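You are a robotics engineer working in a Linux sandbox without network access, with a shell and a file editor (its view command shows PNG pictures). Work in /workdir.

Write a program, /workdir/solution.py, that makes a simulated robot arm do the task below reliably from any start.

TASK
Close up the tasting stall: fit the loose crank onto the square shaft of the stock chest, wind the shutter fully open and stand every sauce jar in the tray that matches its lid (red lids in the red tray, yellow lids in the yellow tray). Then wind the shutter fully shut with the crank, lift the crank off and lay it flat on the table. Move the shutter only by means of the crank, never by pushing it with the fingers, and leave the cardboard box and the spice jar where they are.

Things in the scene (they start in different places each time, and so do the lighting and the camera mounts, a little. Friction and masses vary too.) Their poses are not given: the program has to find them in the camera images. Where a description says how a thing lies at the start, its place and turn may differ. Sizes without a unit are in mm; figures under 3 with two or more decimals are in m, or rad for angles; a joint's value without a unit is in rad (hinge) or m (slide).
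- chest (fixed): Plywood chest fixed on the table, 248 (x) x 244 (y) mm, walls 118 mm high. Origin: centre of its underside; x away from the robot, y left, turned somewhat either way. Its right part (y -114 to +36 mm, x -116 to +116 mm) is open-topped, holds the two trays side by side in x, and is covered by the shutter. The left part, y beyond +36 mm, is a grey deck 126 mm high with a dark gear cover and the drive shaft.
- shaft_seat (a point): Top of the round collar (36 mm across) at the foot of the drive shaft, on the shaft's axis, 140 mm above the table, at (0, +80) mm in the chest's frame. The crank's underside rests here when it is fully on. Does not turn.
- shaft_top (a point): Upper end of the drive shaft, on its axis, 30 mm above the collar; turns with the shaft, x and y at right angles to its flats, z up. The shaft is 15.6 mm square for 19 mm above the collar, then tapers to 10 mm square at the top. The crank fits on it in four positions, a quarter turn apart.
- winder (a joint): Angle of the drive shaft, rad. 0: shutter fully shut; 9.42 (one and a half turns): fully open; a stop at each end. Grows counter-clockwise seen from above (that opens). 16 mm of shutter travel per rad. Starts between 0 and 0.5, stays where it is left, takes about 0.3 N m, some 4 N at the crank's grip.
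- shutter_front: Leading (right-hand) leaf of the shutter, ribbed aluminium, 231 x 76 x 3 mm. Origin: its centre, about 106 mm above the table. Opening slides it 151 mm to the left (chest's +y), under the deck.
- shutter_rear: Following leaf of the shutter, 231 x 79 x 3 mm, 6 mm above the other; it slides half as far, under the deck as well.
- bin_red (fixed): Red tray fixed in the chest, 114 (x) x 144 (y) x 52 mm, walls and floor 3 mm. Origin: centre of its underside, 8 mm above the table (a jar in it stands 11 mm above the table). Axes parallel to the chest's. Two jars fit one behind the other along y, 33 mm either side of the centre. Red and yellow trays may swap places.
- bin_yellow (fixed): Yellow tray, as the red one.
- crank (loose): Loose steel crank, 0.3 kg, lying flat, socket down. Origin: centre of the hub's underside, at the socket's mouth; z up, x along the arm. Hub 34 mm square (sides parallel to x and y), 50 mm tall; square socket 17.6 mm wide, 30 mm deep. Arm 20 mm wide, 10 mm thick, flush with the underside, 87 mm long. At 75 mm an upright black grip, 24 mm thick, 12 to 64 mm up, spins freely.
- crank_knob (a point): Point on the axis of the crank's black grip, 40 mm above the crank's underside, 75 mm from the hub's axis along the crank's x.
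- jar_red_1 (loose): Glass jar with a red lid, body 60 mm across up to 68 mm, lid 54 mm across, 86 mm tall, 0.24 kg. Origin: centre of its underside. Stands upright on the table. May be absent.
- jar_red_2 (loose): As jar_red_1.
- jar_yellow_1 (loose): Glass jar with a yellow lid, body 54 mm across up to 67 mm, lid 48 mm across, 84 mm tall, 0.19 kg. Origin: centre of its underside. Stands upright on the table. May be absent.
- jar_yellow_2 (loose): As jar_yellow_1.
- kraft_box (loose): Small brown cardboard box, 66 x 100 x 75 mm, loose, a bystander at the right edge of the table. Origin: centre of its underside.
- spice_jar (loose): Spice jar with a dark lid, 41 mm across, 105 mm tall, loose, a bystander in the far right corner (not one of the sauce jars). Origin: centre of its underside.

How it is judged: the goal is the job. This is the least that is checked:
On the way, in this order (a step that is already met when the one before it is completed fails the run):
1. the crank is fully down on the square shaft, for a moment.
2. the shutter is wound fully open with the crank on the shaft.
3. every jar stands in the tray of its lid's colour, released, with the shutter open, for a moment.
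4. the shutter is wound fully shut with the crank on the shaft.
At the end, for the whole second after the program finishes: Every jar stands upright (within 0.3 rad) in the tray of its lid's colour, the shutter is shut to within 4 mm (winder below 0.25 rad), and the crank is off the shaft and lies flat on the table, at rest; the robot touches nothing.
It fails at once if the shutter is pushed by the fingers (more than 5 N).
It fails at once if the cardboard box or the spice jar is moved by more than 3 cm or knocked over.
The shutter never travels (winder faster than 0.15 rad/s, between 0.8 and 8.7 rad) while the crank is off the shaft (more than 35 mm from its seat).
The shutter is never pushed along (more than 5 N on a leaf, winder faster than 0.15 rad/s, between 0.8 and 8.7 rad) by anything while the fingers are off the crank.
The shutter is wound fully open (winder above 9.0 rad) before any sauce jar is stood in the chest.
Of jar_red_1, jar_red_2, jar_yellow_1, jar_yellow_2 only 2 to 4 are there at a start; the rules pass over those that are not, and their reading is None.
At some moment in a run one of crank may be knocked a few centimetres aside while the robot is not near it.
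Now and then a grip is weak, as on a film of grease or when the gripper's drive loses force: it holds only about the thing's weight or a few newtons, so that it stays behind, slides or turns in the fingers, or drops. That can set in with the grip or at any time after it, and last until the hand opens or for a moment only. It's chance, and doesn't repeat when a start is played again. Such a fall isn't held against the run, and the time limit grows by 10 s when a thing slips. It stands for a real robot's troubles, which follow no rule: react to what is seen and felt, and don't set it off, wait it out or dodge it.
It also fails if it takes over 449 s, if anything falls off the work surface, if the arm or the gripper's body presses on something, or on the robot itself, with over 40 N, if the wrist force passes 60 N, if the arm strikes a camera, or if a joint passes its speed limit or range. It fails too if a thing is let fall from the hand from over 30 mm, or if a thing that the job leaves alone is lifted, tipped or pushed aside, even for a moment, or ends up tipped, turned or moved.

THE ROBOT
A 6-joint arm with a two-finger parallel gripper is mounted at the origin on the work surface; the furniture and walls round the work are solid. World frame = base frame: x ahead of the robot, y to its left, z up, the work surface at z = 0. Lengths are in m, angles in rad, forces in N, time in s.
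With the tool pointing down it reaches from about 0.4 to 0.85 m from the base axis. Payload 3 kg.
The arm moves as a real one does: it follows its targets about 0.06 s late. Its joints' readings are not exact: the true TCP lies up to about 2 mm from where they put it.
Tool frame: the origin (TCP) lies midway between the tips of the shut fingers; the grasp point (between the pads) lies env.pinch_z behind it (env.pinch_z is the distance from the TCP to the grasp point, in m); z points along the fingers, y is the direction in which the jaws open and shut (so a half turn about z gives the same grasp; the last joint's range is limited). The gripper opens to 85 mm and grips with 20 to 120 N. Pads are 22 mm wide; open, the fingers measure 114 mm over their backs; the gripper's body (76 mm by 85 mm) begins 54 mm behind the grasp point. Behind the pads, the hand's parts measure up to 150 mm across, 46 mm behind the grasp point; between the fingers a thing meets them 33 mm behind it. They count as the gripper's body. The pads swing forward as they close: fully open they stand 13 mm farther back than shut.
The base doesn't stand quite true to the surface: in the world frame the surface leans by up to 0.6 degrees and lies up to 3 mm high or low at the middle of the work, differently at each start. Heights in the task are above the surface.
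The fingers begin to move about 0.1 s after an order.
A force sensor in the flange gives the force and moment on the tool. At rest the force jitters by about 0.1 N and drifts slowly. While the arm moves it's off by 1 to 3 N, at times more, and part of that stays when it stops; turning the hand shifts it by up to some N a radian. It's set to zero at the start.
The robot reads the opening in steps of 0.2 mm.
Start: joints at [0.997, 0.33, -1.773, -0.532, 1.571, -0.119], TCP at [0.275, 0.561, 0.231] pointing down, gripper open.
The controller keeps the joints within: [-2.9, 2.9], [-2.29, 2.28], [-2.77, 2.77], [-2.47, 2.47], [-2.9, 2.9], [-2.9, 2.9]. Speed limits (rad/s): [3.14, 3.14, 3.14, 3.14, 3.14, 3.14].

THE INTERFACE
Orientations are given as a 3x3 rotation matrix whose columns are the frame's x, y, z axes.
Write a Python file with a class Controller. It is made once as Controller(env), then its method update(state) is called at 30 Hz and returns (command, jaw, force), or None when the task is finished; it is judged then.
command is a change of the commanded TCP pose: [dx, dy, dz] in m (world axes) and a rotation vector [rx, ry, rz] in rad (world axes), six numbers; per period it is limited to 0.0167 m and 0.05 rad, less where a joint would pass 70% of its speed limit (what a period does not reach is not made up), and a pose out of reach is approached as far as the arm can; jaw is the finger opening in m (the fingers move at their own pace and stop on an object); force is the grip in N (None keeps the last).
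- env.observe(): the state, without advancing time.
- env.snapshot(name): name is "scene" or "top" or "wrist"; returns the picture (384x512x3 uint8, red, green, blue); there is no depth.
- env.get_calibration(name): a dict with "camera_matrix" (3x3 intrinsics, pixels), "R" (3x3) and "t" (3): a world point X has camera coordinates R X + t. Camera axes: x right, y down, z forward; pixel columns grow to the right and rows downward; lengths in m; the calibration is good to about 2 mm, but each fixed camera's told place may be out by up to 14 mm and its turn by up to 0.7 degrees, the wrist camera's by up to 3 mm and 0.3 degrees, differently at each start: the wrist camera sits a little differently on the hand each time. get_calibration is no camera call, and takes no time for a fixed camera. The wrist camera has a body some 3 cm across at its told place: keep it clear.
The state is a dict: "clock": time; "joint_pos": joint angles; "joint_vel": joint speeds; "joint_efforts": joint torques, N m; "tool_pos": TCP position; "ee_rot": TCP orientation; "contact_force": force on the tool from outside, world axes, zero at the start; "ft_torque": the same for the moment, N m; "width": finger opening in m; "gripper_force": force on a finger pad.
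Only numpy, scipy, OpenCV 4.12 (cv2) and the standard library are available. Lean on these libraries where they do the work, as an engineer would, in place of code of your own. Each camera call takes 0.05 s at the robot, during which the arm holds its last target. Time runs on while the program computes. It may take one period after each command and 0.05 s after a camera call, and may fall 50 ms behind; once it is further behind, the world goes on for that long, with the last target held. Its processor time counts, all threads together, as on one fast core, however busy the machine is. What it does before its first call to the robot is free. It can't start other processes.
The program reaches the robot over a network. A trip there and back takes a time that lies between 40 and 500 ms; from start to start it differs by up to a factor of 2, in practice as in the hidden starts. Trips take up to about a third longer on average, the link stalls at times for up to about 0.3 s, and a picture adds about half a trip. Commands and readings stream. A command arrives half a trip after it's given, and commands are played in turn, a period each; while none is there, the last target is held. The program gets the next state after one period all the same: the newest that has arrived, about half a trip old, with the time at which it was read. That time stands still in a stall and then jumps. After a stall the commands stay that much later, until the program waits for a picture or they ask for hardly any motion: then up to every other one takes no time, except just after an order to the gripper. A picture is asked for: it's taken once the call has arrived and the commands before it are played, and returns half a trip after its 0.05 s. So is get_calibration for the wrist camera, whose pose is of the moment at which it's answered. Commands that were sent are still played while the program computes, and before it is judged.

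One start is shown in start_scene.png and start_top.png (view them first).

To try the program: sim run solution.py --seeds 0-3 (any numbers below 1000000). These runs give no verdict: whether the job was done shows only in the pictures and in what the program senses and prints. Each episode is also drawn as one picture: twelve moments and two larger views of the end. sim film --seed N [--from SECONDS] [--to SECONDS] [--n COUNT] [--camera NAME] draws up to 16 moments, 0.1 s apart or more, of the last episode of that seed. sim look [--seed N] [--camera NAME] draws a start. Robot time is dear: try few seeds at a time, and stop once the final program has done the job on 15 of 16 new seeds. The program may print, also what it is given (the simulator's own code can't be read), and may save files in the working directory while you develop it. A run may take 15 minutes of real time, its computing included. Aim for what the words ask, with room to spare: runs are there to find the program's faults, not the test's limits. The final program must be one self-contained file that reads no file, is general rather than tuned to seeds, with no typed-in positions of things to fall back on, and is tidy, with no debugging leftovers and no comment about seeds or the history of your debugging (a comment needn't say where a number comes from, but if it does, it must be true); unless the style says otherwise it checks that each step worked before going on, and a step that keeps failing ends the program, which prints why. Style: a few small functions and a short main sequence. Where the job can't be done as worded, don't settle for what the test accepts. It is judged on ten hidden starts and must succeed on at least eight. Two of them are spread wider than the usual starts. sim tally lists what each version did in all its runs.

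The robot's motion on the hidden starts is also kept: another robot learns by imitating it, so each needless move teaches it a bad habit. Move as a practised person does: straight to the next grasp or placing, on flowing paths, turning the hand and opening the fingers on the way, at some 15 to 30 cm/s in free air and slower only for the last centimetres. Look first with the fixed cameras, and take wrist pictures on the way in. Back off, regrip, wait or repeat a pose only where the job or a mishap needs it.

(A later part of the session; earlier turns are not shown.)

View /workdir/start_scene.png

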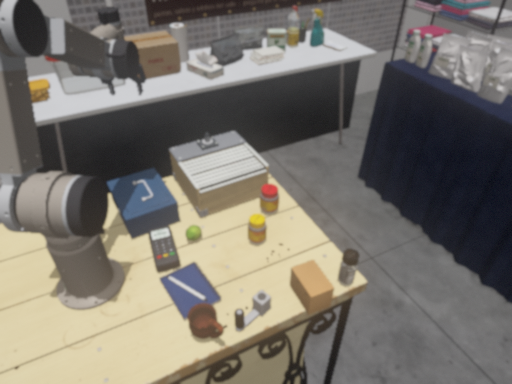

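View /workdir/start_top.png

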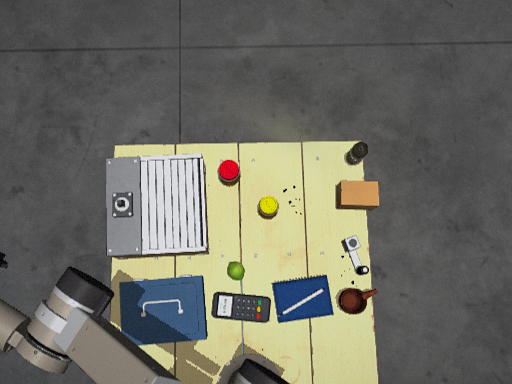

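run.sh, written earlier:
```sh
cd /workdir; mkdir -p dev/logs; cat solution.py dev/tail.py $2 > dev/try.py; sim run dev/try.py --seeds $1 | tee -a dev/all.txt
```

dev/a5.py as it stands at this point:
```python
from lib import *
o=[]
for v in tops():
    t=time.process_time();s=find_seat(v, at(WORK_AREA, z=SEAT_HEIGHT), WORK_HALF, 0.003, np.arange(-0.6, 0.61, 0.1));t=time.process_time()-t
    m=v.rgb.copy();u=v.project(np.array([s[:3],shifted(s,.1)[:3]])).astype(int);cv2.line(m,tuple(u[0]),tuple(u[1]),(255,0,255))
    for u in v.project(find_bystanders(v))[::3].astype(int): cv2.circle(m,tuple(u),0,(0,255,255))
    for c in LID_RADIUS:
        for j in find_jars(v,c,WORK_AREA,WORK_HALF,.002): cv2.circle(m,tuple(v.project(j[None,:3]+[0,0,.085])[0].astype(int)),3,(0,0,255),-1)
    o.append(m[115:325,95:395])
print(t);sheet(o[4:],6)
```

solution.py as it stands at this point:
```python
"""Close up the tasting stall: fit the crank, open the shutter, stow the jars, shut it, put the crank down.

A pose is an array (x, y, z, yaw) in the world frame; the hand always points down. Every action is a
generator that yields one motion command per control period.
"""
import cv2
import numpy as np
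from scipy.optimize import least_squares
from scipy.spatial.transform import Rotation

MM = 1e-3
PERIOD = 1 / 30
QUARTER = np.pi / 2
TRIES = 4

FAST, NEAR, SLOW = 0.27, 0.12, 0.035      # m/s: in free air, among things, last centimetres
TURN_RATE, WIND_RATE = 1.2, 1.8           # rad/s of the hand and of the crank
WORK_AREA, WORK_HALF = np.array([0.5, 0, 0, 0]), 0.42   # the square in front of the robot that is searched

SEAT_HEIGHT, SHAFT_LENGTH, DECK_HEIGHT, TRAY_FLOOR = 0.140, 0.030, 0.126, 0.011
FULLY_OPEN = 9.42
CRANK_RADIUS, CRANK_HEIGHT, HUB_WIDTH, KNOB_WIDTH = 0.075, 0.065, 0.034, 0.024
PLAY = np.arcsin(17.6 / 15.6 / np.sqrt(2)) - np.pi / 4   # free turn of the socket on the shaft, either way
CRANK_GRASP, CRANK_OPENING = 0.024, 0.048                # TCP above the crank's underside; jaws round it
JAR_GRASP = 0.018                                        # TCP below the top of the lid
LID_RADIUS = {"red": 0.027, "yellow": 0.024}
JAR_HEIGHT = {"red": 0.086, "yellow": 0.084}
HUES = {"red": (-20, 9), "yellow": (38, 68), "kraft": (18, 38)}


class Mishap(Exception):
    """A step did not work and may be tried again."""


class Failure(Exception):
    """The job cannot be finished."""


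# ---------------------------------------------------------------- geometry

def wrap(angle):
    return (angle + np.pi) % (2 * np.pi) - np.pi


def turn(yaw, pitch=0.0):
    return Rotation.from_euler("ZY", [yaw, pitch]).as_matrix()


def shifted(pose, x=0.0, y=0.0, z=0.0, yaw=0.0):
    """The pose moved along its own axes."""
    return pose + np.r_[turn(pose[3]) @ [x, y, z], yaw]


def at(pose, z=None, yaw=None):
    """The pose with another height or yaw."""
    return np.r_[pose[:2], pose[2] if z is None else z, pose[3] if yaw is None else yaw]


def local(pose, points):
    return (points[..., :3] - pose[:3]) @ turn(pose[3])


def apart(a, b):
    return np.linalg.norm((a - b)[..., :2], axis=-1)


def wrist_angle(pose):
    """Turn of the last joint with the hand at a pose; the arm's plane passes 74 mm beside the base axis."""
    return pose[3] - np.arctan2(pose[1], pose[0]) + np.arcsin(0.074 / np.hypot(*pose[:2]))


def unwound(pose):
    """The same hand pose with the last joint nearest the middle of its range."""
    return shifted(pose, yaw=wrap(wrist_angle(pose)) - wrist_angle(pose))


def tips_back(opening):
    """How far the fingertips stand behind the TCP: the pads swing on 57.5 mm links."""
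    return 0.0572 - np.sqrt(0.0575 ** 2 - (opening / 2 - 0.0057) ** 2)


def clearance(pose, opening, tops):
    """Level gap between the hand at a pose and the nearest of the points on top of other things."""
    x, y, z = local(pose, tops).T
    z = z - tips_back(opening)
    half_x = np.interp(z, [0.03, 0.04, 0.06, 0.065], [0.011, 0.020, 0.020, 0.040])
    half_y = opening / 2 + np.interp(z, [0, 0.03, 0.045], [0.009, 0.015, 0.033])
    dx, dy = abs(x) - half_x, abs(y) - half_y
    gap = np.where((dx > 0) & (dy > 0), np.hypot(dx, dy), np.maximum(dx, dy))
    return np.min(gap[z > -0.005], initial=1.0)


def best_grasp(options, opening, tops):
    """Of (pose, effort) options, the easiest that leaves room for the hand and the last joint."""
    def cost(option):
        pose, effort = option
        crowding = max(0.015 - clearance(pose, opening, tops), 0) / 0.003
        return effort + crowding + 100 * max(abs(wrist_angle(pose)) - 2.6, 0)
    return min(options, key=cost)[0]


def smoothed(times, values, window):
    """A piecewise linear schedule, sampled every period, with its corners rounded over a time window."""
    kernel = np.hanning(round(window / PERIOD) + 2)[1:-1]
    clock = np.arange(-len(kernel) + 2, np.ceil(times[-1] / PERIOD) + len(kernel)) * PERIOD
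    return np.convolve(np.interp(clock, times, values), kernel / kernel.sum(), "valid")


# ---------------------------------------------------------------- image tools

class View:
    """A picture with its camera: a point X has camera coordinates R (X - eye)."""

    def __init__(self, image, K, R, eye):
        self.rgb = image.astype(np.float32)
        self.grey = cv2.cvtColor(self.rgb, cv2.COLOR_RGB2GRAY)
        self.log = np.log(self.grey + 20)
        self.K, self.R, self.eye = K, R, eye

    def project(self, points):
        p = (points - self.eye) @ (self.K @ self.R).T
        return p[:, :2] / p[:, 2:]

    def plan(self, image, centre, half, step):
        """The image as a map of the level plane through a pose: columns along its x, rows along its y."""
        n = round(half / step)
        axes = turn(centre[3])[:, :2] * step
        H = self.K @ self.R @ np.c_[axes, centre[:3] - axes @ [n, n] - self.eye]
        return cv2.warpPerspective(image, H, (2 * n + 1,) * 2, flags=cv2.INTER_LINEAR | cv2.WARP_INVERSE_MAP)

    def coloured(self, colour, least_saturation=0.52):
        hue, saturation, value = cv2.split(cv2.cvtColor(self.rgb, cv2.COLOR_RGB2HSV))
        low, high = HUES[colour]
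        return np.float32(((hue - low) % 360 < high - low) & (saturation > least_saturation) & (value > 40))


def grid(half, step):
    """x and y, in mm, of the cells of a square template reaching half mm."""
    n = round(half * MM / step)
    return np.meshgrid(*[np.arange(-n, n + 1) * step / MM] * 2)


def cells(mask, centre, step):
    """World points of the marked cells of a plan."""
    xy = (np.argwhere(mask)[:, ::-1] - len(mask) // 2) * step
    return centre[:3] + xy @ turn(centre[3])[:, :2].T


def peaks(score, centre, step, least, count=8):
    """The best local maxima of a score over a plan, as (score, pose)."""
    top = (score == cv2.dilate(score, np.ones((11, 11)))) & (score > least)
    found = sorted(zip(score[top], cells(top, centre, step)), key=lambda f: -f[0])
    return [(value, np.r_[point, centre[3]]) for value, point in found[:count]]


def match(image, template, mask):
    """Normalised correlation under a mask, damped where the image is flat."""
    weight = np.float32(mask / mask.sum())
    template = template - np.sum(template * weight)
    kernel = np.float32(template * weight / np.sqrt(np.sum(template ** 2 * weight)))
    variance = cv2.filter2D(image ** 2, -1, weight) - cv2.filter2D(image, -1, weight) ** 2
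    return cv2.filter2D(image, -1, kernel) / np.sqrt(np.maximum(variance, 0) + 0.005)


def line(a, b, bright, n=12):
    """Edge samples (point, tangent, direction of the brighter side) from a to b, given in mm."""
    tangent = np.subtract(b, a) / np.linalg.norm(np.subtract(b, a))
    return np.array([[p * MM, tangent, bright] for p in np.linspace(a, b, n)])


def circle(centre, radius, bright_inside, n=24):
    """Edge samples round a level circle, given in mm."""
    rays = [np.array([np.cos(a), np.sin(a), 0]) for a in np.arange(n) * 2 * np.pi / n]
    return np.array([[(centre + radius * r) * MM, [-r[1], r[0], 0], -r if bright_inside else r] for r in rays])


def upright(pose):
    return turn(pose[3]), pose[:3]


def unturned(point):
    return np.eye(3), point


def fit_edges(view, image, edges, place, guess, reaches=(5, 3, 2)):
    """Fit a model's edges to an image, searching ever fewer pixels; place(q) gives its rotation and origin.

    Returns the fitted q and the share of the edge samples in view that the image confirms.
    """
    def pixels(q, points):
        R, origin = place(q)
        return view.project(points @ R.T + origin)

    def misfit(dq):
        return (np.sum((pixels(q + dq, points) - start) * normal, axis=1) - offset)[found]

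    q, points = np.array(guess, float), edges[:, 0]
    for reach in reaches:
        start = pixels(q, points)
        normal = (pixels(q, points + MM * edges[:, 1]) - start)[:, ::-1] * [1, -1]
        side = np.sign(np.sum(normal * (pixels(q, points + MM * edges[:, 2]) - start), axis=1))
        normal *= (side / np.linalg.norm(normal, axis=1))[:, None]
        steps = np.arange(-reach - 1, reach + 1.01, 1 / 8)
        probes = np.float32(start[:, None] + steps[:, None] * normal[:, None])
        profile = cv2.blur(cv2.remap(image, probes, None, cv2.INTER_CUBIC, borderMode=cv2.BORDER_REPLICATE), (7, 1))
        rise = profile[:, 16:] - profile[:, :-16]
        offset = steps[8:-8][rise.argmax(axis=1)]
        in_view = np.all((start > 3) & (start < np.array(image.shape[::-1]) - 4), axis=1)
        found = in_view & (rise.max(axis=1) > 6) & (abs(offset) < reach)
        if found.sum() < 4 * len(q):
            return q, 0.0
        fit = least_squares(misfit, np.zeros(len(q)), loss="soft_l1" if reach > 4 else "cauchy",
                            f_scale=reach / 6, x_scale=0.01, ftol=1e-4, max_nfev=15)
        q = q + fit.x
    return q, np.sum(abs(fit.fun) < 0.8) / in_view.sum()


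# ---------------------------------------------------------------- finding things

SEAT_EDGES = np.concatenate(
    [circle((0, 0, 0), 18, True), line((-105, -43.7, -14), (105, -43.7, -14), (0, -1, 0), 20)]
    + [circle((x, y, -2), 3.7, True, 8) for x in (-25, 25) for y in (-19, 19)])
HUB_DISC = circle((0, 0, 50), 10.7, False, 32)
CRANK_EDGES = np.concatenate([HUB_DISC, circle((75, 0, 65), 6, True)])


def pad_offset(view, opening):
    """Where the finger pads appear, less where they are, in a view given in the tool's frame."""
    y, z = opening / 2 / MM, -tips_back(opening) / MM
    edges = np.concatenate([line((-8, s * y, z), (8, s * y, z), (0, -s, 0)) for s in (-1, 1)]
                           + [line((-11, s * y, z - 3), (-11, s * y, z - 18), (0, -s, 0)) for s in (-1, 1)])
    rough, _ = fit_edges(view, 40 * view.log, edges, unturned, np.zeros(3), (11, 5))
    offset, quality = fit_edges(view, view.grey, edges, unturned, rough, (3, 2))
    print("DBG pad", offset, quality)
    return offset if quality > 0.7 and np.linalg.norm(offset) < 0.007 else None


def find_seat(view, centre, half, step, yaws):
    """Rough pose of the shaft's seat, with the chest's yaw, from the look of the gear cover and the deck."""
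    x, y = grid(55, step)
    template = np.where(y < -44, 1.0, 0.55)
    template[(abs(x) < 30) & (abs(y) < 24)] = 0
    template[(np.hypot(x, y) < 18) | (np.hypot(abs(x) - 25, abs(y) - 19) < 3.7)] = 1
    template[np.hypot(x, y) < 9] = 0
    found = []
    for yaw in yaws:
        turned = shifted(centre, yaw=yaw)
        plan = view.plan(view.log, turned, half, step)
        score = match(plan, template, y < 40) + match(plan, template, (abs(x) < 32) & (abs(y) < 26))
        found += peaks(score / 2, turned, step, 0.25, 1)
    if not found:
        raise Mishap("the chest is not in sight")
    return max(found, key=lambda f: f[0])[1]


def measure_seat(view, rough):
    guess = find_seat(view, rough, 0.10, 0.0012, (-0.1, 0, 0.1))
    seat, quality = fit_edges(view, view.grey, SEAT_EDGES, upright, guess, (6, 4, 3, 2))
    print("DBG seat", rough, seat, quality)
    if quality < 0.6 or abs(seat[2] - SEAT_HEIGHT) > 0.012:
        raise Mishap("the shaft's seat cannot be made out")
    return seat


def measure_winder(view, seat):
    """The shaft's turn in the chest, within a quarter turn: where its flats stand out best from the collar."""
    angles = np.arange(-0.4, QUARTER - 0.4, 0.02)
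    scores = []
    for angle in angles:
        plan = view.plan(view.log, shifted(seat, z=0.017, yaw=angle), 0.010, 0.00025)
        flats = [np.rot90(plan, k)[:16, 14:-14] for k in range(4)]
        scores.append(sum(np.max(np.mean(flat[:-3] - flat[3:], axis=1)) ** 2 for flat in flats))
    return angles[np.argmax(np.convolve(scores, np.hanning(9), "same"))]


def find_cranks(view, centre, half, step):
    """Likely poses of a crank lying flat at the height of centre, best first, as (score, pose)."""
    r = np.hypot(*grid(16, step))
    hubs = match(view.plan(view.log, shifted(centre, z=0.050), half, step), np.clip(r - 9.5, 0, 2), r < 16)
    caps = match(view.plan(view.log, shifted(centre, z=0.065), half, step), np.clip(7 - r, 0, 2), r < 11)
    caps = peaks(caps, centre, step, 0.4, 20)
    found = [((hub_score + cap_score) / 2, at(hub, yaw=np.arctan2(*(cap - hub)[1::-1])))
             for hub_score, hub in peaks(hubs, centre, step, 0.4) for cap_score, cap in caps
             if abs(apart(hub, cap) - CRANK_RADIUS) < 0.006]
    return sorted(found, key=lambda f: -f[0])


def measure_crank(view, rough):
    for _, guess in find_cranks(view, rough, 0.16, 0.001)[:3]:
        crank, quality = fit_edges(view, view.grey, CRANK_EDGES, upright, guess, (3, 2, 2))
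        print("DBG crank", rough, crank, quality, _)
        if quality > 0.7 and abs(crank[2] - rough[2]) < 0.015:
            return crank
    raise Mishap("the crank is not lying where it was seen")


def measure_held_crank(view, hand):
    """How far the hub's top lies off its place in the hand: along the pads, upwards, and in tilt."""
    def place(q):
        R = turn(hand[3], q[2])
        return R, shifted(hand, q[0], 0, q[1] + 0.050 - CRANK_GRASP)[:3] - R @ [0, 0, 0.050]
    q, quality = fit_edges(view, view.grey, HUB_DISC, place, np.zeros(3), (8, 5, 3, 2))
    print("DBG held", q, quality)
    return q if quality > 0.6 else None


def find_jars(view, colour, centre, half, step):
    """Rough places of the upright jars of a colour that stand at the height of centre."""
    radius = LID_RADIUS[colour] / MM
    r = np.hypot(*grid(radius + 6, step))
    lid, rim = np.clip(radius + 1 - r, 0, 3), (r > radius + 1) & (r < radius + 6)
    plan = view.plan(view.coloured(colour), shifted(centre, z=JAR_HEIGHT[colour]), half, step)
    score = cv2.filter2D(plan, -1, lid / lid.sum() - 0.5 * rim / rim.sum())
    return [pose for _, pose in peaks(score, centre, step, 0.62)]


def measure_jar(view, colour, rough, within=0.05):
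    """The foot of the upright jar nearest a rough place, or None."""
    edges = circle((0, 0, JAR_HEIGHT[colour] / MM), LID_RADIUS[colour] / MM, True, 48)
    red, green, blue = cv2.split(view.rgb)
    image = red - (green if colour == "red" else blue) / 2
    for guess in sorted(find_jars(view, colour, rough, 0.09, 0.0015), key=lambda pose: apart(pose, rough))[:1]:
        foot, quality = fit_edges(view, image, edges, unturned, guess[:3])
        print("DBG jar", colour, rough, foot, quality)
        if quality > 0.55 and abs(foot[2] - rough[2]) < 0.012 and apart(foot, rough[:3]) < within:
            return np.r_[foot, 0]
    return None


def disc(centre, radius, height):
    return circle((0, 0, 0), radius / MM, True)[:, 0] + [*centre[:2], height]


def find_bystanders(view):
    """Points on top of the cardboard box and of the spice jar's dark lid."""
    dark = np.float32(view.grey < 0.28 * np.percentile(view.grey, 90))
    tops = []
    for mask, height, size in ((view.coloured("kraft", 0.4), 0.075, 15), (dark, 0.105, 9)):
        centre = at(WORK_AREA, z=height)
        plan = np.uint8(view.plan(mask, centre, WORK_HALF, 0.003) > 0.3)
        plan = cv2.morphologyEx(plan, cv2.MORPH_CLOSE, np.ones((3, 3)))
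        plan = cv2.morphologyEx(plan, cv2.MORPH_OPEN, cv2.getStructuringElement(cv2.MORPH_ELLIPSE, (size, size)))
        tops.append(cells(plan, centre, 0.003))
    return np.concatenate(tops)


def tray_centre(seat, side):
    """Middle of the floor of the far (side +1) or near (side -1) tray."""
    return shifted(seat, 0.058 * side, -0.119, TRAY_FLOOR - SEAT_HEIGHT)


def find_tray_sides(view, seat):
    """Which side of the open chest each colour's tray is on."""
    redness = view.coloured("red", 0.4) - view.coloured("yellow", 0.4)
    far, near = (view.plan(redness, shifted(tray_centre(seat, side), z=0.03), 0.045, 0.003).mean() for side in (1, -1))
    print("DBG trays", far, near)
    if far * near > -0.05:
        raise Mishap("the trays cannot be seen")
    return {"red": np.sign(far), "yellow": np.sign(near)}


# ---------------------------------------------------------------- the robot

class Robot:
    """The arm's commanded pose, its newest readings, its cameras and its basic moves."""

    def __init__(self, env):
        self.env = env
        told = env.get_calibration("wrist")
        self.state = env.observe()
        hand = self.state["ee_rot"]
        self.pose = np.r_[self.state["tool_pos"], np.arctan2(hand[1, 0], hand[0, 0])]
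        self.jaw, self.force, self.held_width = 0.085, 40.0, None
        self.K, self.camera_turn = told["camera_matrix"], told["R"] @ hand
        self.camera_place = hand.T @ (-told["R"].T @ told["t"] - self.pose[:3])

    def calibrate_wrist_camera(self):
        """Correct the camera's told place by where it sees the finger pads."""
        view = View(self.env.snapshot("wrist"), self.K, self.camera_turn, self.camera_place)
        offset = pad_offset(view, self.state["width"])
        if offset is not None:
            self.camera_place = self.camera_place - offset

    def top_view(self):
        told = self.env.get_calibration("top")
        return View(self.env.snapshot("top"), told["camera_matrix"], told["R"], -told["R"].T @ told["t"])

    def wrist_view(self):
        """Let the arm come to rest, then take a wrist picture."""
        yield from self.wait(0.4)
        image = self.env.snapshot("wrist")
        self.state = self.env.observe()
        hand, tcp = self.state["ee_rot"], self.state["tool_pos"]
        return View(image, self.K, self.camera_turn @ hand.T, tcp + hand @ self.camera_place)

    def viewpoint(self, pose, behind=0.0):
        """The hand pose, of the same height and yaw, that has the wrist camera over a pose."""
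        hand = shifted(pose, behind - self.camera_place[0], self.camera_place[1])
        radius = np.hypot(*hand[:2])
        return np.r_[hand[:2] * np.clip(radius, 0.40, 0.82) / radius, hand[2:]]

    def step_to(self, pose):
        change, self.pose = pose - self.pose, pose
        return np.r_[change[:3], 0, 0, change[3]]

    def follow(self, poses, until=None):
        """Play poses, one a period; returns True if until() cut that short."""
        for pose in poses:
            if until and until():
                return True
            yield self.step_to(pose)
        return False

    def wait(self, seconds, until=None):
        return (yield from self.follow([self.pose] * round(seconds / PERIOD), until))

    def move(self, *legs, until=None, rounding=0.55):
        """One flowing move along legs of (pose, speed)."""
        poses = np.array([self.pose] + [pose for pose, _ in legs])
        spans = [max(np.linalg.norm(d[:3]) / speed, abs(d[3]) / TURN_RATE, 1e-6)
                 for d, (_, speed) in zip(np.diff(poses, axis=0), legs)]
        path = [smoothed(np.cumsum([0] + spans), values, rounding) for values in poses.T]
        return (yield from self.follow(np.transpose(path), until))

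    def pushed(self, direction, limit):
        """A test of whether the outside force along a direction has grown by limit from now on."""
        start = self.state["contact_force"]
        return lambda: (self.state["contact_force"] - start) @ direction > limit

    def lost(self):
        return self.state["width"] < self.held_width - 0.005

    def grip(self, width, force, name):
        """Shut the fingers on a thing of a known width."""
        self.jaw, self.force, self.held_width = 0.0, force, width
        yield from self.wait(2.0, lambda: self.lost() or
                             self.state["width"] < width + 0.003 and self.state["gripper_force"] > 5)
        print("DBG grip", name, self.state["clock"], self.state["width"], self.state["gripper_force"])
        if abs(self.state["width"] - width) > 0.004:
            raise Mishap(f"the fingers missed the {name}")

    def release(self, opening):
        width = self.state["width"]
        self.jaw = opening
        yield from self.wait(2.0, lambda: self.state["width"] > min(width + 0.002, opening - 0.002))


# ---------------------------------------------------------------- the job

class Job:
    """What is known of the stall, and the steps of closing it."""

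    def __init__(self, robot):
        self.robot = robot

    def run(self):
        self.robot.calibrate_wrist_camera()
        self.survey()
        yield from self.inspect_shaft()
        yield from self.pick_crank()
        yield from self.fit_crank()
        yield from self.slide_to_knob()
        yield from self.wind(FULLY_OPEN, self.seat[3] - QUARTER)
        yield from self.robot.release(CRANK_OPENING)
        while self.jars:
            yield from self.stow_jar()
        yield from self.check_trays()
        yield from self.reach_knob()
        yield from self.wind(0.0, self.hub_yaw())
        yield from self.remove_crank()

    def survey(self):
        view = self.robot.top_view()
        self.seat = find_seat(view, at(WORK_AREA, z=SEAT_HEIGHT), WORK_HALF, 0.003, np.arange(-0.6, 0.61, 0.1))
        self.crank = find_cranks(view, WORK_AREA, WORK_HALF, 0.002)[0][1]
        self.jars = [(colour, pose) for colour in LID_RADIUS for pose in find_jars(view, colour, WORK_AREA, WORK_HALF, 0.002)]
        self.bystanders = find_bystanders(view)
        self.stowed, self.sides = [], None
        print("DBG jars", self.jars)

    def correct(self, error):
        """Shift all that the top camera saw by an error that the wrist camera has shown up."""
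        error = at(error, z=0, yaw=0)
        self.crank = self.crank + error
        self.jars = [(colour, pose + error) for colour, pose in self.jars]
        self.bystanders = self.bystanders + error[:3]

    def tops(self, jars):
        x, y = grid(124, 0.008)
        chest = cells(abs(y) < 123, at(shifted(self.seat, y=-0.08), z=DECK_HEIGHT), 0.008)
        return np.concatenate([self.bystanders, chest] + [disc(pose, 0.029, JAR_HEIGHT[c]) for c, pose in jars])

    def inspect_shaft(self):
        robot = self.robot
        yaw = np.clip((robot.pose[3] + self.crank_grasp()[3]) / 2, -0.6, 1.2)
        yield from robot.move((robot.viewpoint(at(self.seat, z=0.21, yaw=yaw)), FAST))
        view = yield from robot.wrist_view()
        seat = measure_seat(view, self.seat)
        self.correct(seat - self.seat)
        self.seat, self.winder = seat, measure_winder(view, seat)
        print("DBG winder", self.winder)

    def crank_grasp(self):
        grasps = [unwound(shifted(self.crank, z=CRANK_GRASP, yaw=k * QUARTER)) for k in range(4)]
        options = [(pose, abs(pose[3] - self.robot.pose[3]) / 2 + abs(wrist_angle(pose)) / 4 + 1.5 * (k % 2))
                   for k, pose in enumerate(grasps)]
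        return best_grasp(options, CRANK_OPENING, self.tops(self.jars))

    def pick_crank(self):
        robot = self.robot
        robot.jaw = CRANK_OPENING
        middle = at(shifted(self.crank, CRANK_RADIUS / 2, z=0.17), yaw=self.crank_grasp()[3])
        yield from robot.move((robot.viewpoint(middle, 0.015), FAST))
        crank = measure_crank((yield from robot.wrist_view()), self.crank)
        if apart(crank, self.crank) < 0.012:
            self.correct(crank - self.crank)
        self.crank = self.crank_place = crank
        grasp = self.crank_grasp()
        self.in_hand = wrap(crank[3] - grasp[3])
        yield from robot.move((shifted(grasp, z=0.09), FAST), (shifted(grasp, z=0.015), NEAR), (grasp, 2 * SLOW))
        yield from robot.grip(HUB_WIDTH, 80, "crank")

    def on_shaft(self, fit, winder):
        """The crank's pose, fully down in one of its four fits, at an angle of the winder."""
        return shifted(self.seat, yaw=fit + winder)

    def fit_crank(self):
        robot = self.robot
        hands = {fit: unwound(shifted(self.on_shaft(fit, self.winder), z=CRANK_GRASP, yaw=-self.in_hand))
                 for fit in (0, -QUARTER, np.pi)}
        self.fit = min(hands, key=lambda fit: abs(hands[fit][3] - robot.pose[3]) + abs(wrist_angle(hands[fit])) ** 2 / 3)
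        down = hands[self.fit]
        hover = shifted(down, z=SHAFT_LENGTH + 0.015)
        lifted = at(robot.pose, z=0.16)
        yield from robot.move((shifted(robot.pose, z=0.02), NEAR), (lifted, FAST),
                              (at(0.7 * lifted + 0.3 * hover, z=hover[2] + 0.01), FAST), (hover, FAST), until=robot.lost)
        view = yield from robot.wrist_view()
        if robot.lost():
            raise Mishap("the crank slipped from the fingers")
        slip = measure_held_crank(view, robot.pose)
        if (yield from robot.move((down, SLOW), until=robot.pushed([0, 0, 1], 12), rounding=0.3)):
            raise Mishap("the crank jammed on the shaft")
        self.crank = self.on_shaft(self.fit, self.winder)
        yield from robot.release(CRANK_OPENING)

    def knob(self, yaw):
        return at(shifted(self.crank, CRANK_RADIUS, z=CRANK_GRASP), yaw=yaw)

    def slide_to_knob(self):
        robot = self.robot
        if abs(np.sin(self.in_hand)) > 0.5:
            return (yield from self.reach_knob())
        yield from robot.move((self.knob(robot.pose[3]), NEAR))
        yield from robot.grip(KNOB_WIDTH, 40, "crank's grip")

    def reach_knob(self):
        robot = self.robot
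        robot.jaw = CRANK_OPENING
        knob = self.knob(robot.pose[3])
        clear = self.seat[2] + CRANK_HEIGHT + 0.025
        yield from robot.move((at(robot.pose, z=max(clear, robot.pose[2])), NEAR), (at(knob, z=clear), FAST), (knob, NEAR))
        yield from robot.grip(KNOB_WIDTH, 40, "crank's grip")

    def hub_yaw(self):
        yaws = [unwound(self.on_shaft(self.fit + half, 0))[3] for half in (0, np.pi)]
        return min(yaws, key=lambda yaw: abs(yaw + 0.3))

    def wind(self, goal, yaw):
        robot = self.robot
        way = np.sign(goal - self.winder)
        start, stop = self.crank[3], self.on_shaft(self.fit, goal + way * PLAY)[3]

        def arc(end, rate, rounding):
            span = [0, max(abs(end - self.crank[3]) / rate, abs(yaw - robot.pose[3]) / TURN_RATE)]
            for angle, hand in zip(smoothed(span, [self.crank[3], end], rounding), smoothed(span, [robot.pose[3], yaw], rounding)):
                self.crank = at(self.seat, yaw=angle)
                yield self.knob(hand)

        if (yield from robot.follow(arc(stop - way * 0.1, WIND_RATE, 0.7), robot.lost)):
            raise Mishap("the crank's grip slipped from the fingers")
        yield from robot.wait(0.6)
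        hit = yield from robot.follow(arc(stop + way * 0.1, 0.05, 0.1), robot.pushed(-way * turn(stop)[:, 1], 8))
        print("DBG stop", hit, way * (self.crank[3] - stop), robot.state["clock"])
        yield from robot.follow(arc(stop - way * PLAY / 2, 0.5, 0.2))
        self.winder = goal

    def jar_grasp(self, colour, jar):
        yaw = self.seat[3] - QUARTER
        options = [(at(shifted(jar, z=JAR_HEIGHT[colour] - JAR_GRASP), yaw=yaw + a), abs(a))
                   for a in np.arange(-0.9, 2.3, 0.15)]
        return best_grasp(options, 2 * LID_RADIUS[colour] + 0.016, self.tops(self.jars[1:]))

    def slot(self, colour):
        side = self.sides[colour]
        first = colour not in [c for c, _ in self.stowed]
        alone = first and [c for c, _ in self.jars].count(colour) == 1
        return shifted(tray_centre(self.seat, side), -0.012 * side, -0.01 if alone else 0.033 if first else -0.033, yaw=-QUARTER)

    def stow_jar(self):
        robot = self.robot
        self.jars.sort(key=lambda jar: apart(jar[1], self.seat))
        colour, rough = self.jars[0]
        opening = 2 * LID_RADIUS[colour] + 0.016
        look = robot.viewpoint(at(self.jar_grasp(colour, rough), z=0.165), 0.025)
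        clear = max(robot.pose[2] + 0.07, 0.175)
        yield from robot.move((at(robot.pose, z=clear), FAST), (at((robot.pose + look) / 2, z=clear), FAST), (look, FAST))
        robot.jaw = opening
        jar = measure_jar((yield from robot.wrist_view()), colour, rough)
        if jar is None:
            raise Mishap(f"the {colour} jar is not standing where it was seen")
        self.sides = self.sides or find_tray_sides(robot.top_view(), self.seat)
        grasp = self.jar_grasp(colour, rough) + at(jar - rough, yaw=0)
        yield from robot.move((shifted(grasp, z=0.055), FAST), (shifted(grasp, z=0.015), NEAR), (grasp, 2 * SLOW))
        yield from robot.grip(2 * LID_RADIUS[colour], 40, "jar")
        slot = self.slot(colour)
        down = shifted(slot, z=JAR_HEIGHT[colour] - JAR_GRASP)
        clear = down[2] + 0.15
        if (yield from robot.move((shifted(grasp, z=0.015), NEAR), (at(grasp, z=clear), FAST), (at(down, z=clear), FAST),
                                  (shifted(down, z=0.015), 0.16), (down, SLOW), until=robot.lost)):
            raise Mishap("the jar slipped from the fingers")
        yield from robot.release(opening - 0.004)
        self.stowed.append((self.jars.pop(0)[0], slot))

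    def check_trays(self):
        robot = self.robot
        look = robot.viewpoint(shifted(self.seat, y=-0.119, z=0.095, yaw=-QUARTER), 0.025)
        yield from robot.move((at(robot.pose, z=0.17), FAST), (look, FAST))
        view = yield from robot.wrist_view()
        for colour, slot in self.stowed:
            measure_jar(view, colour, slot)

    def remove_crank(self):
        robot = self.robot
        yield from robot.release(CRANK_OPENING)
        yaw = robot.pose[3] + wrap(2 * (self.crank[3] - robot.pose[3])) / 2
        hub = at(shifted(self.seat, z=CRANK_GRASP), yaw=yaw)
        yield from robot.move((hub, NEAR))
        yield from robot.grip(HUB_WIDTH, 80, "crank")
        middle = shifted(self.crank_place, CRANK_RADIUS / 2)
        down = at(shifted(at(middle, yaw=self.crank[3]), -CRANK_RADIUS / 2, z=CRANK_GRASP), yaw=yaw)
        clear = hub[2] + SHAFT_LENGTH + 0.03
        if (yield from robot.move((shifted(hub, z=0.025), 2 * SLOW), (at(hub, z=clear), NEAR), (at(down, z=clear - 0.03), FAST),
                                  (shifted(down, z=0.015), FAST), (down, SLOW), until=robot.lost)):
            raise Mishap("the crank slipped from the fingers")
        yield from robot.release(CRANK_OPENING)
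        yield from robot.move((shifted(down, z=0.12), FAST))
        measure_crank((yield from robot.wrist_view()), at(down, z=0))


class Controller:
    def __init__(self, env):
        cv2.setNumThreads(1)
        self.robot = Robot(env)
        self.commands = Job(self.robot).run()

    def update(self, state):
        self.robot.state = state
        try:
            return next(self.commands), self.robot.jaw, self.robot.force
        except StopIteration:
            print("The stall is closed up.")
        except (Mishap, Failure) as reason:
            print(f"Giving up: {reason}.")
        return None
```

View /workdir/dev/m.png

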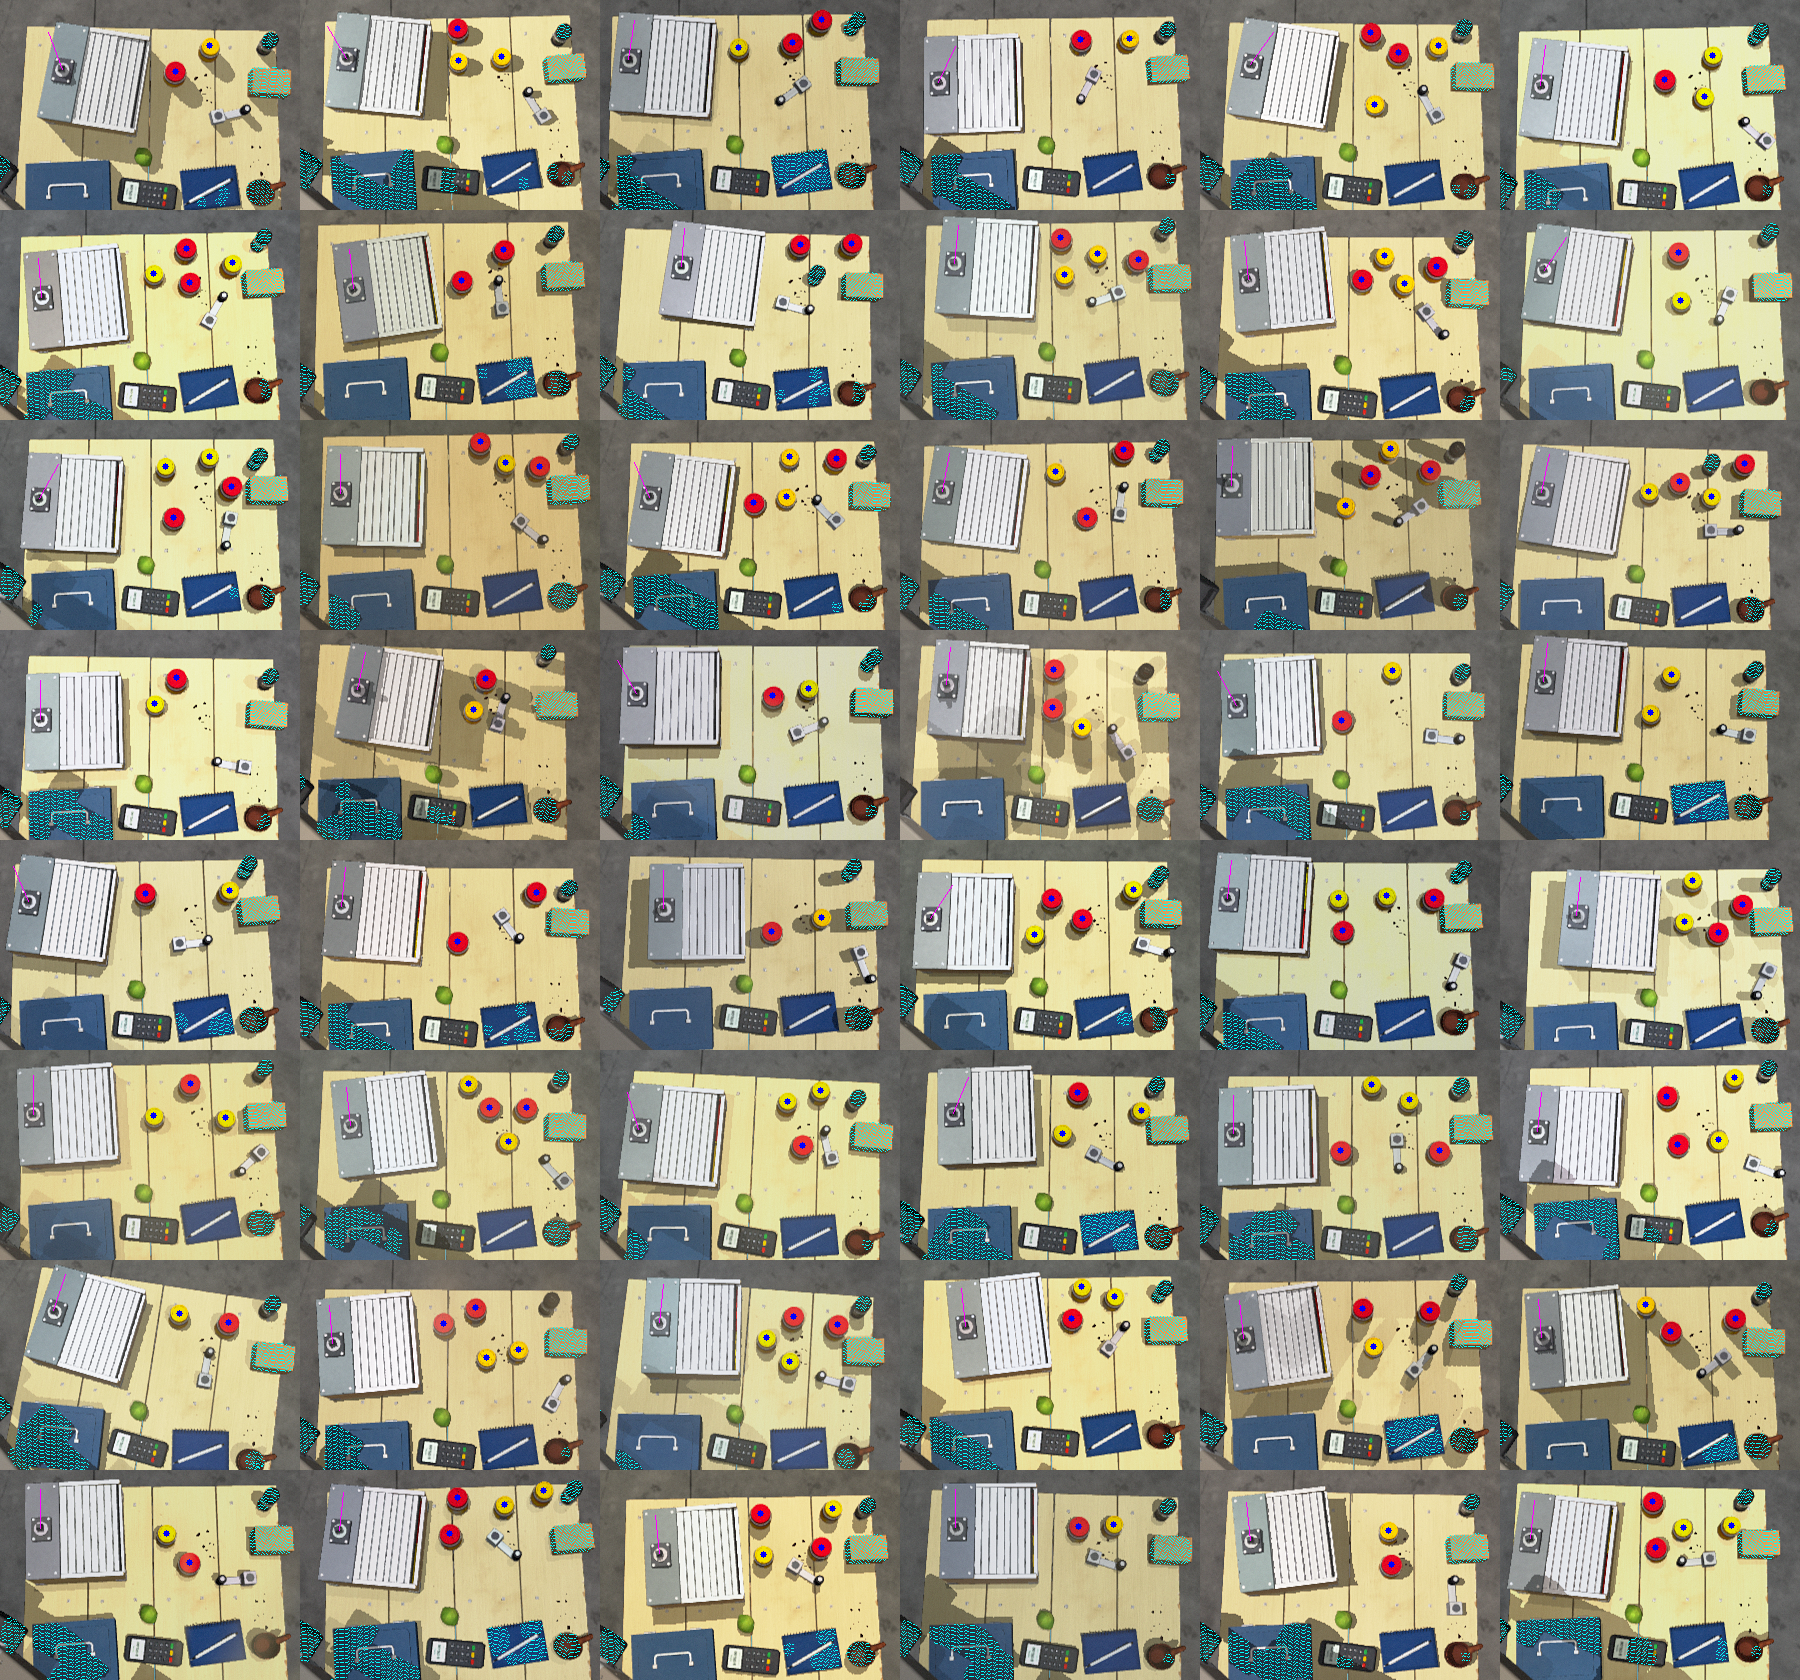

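```bash
cd /workdir; cat > dev/ed.py <<'E'
import re
def edit(*pairs,f='/workdir/solution.py'):
    s=open(f).read()
    for a,b in pairs:
        assert s.count(a)==1,(s.count(a),a); s=s.replace(a,b)
    open(f,'w').write(s)
def between(a,b,new,f='/workdir/solution.py'):
    s=open(f).read(); i=s.index(a); j=s.index(b,i); open(f,'w').write(s[:i]+new+s[j:])
E
cd dev; python3 - <<'E'
from ed import *
between('def find_seat','def measure_winder','''def find_seat(view, centre, half, step):
    """Rough place of the shaft's seat, from the look of the gear cover, the collar and the shaft."""
    x, y = grid(36, step)
    r = np.hypot(x, y)
    template = np.select([r < 9, r < 18, (abs(x) < 30) & (abs(y) < 24)], [0.0, 1.0, 0.0], 0.6)
    found = peaks(match(view.plan(view.log, centre, half, step), template, r < 36), centre, step, 0.3, 2)
    print("DBG find_seat", [f[0] for f in found])
    if not found:
        raise Mishap("the chest is not in sight")
    return found[0][1]


def find_chest(view):
    """Rough pose of the shaft's seat in the top view, with the yaw of the shut shutter's ribs."""
    seat = find_seat(view, at(WORK_AREA, z=SEAT_HEIGHT), WORK_HALF, 0.002)
    ribs = view.plan(view.log, shifted(seat, y=-0.115, z=-0.03), 0.05, 0.001)
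    dy, dx = np.gradient(cv2.GaussianBlur(ribs, None, 1.5))
    return at(seat, yaw=np.angle(-np.sum((dx + 1j * dy) ** 2)) / 2)


def measure_seat(view, rough):
    guess = find_seat(view, rough, 0.09, 0.001)
    seat, quality = fit_edges(view, view.grey, SEAT_EDGES, upright, guess, (6, 4, 3, 2))
    print("DBG seat", rough, seat, quality)
    if quality < 0.6 or abs(seat[2] - SEAT_HEIGHT) > 0.012:
        raise Mishap("the shaft's seat cannot be made out")
    return seat


''')
edit(("find_seat(view, at(WORK_AREA, z=SEAT_HEIGHT), WORK_HALF, 0.003, np.arange(-0.6, 0.61, 0.1))","find_chest(view)"),
("    dark = np.float32(view.grey < 0.28 * np.percentile(view.grey, 90))\n","    black, white = np.percentile(view.grey, [0.5, 90])\n    dark = np.float32(view.rgb.max(axis=2) < black + 0.25 * (white - black))\n"))
edit(("find_seat(v, at(WORK_AREA, z=SEAT_HEIGHT), WORK_HALF, 0.003, np.arange(-0.6, 0.61, 0.1))","find_chest(v)"),f='a5.py')
E
cd ..; python3 dev/a5.py | sed 's/np.float32//g;s/DBG find_seat//' | tr '\n' ' '; bash dev/run.sh 1
```

View /workdir/dev/m.png

```text
 [(0.51543623), (0.38621473)]  [(0.45602202), (0.36050007)]  [(0.53208673), (0.413502)]  [(0.50449586), (0.35668895)]  [(0.4776215), (0.37958235)]  [(0.38630816), (0.3680946)]  [(0.44458494), (0.38926414)]  [(0.5115613), (0.40379414)]  [(0.5229426), (0.37088105)]  [(0.55293965), (0.4026666)]  [(0.5408796), (0.37644142)]  [(0.54381007), (0.38460138)]  [(0.6117529), (0.36401004)]  [(0.51226497), (0.35756996)]  [(0.5300003), (0.37223727)]  [(0.5263381), (0.3705377)]  [(0.5352362), (0.41626245)]  [(0.48789692), (0.4164351)]  [(0.52128977), (0.3872587)]  [(0.5410485), (0.3398079)]  [(0.40596953), (0.38881934)]  [(0.5205353), (0.3243371)]  [(0.5444365), (0.3816105)]  [(0.48349252), (0.38872373)]  [(0.46606296), (0.3819603)]  [(0.49657395), (0.39432523)]  [(0.43194857), (0.3834571)]  [(0.52420783), (0.36884406)]  [(0.5122415), (0.38007525)]  [(0.49581787), (0.3815355)]  [(0.5309431), (0.39621276)]  [(0.481702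), (0.37815425)]  [(0.47148132), (0.3927591)]  [(0.47600985), (0.4727721)]  [(0.49032608), (0.34760636)]  [(0.46766934), (0.3691153)]  [(0.49219218), (0.36678886)]  [(0.44949043), (0.3960881)]  [(0.4576619), (0.41504788)]  [(0.50685346), (0.37270114)]  [(0.5777022), (0.35504246)]  [(0.53043437), (0.37090766)]  [(0.48069468), (0.36830282)]  [(0.5479769), (0.36463284)]  [(0.5267242), (0.34837404)]  [(0.3675223), (0.36400145)]  [(0.4338099), (0.3950242)]  [(0.49258488), (0.3704085)]  [(0.46921062), (0.41269422)]  [(0.4671038), (0.35195324)]  [(0.41924772), (0.38463256)]  [(0.44349056), (0.38141102)] 0.03481858299999985 seed 1: stopped at 18.80 s: the force at the wrist passed 60 N (18.8 s, 0.07 s of it while the program computed)
  peaks (forces smoothed over 0.04 s; joint_speed as a share of its limit): {'wrist_N': 61.57, 'joint_speed': 0.46}
  printed:
    DBG pad [-0.0011 -0.002  -0.0005] 0.9791666666666666
    DBG find_seat [np.float32(0.5427686), np.float32(0.38196564)]
    DBG jars [('red', array([ 0.548, -0.124,  0.   ,  0.   ])), ('red', array([ 0.468, -0.014,  0.   ,  0.   ]))]
    DBG find_seat [np.float32(0.5947832)]
    DBG seat [0.444  0.254  0.14   0.1204] [0.4526 0.2387 0.136  0.1374] 0.9868421052631579
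    DBG winder 0.4000000000000007
    DBG crank [ 0.4106 -0.1333  0.      0.1077] [ 0.4122 -0.1345  0.      0.1016] 1.0 0.91172093
    LOG 928373
    DBG grip crank 9.1917 0.03268 79.52657016925514
    DBG held [-0.0016 -0.001   0.0528] 1.0
    DBG grip crank's grip 16.5417 0.022876 39.25207016989589
seed 1 drawn, picture: /workdir/pics/film_15_1.png
1 run
```

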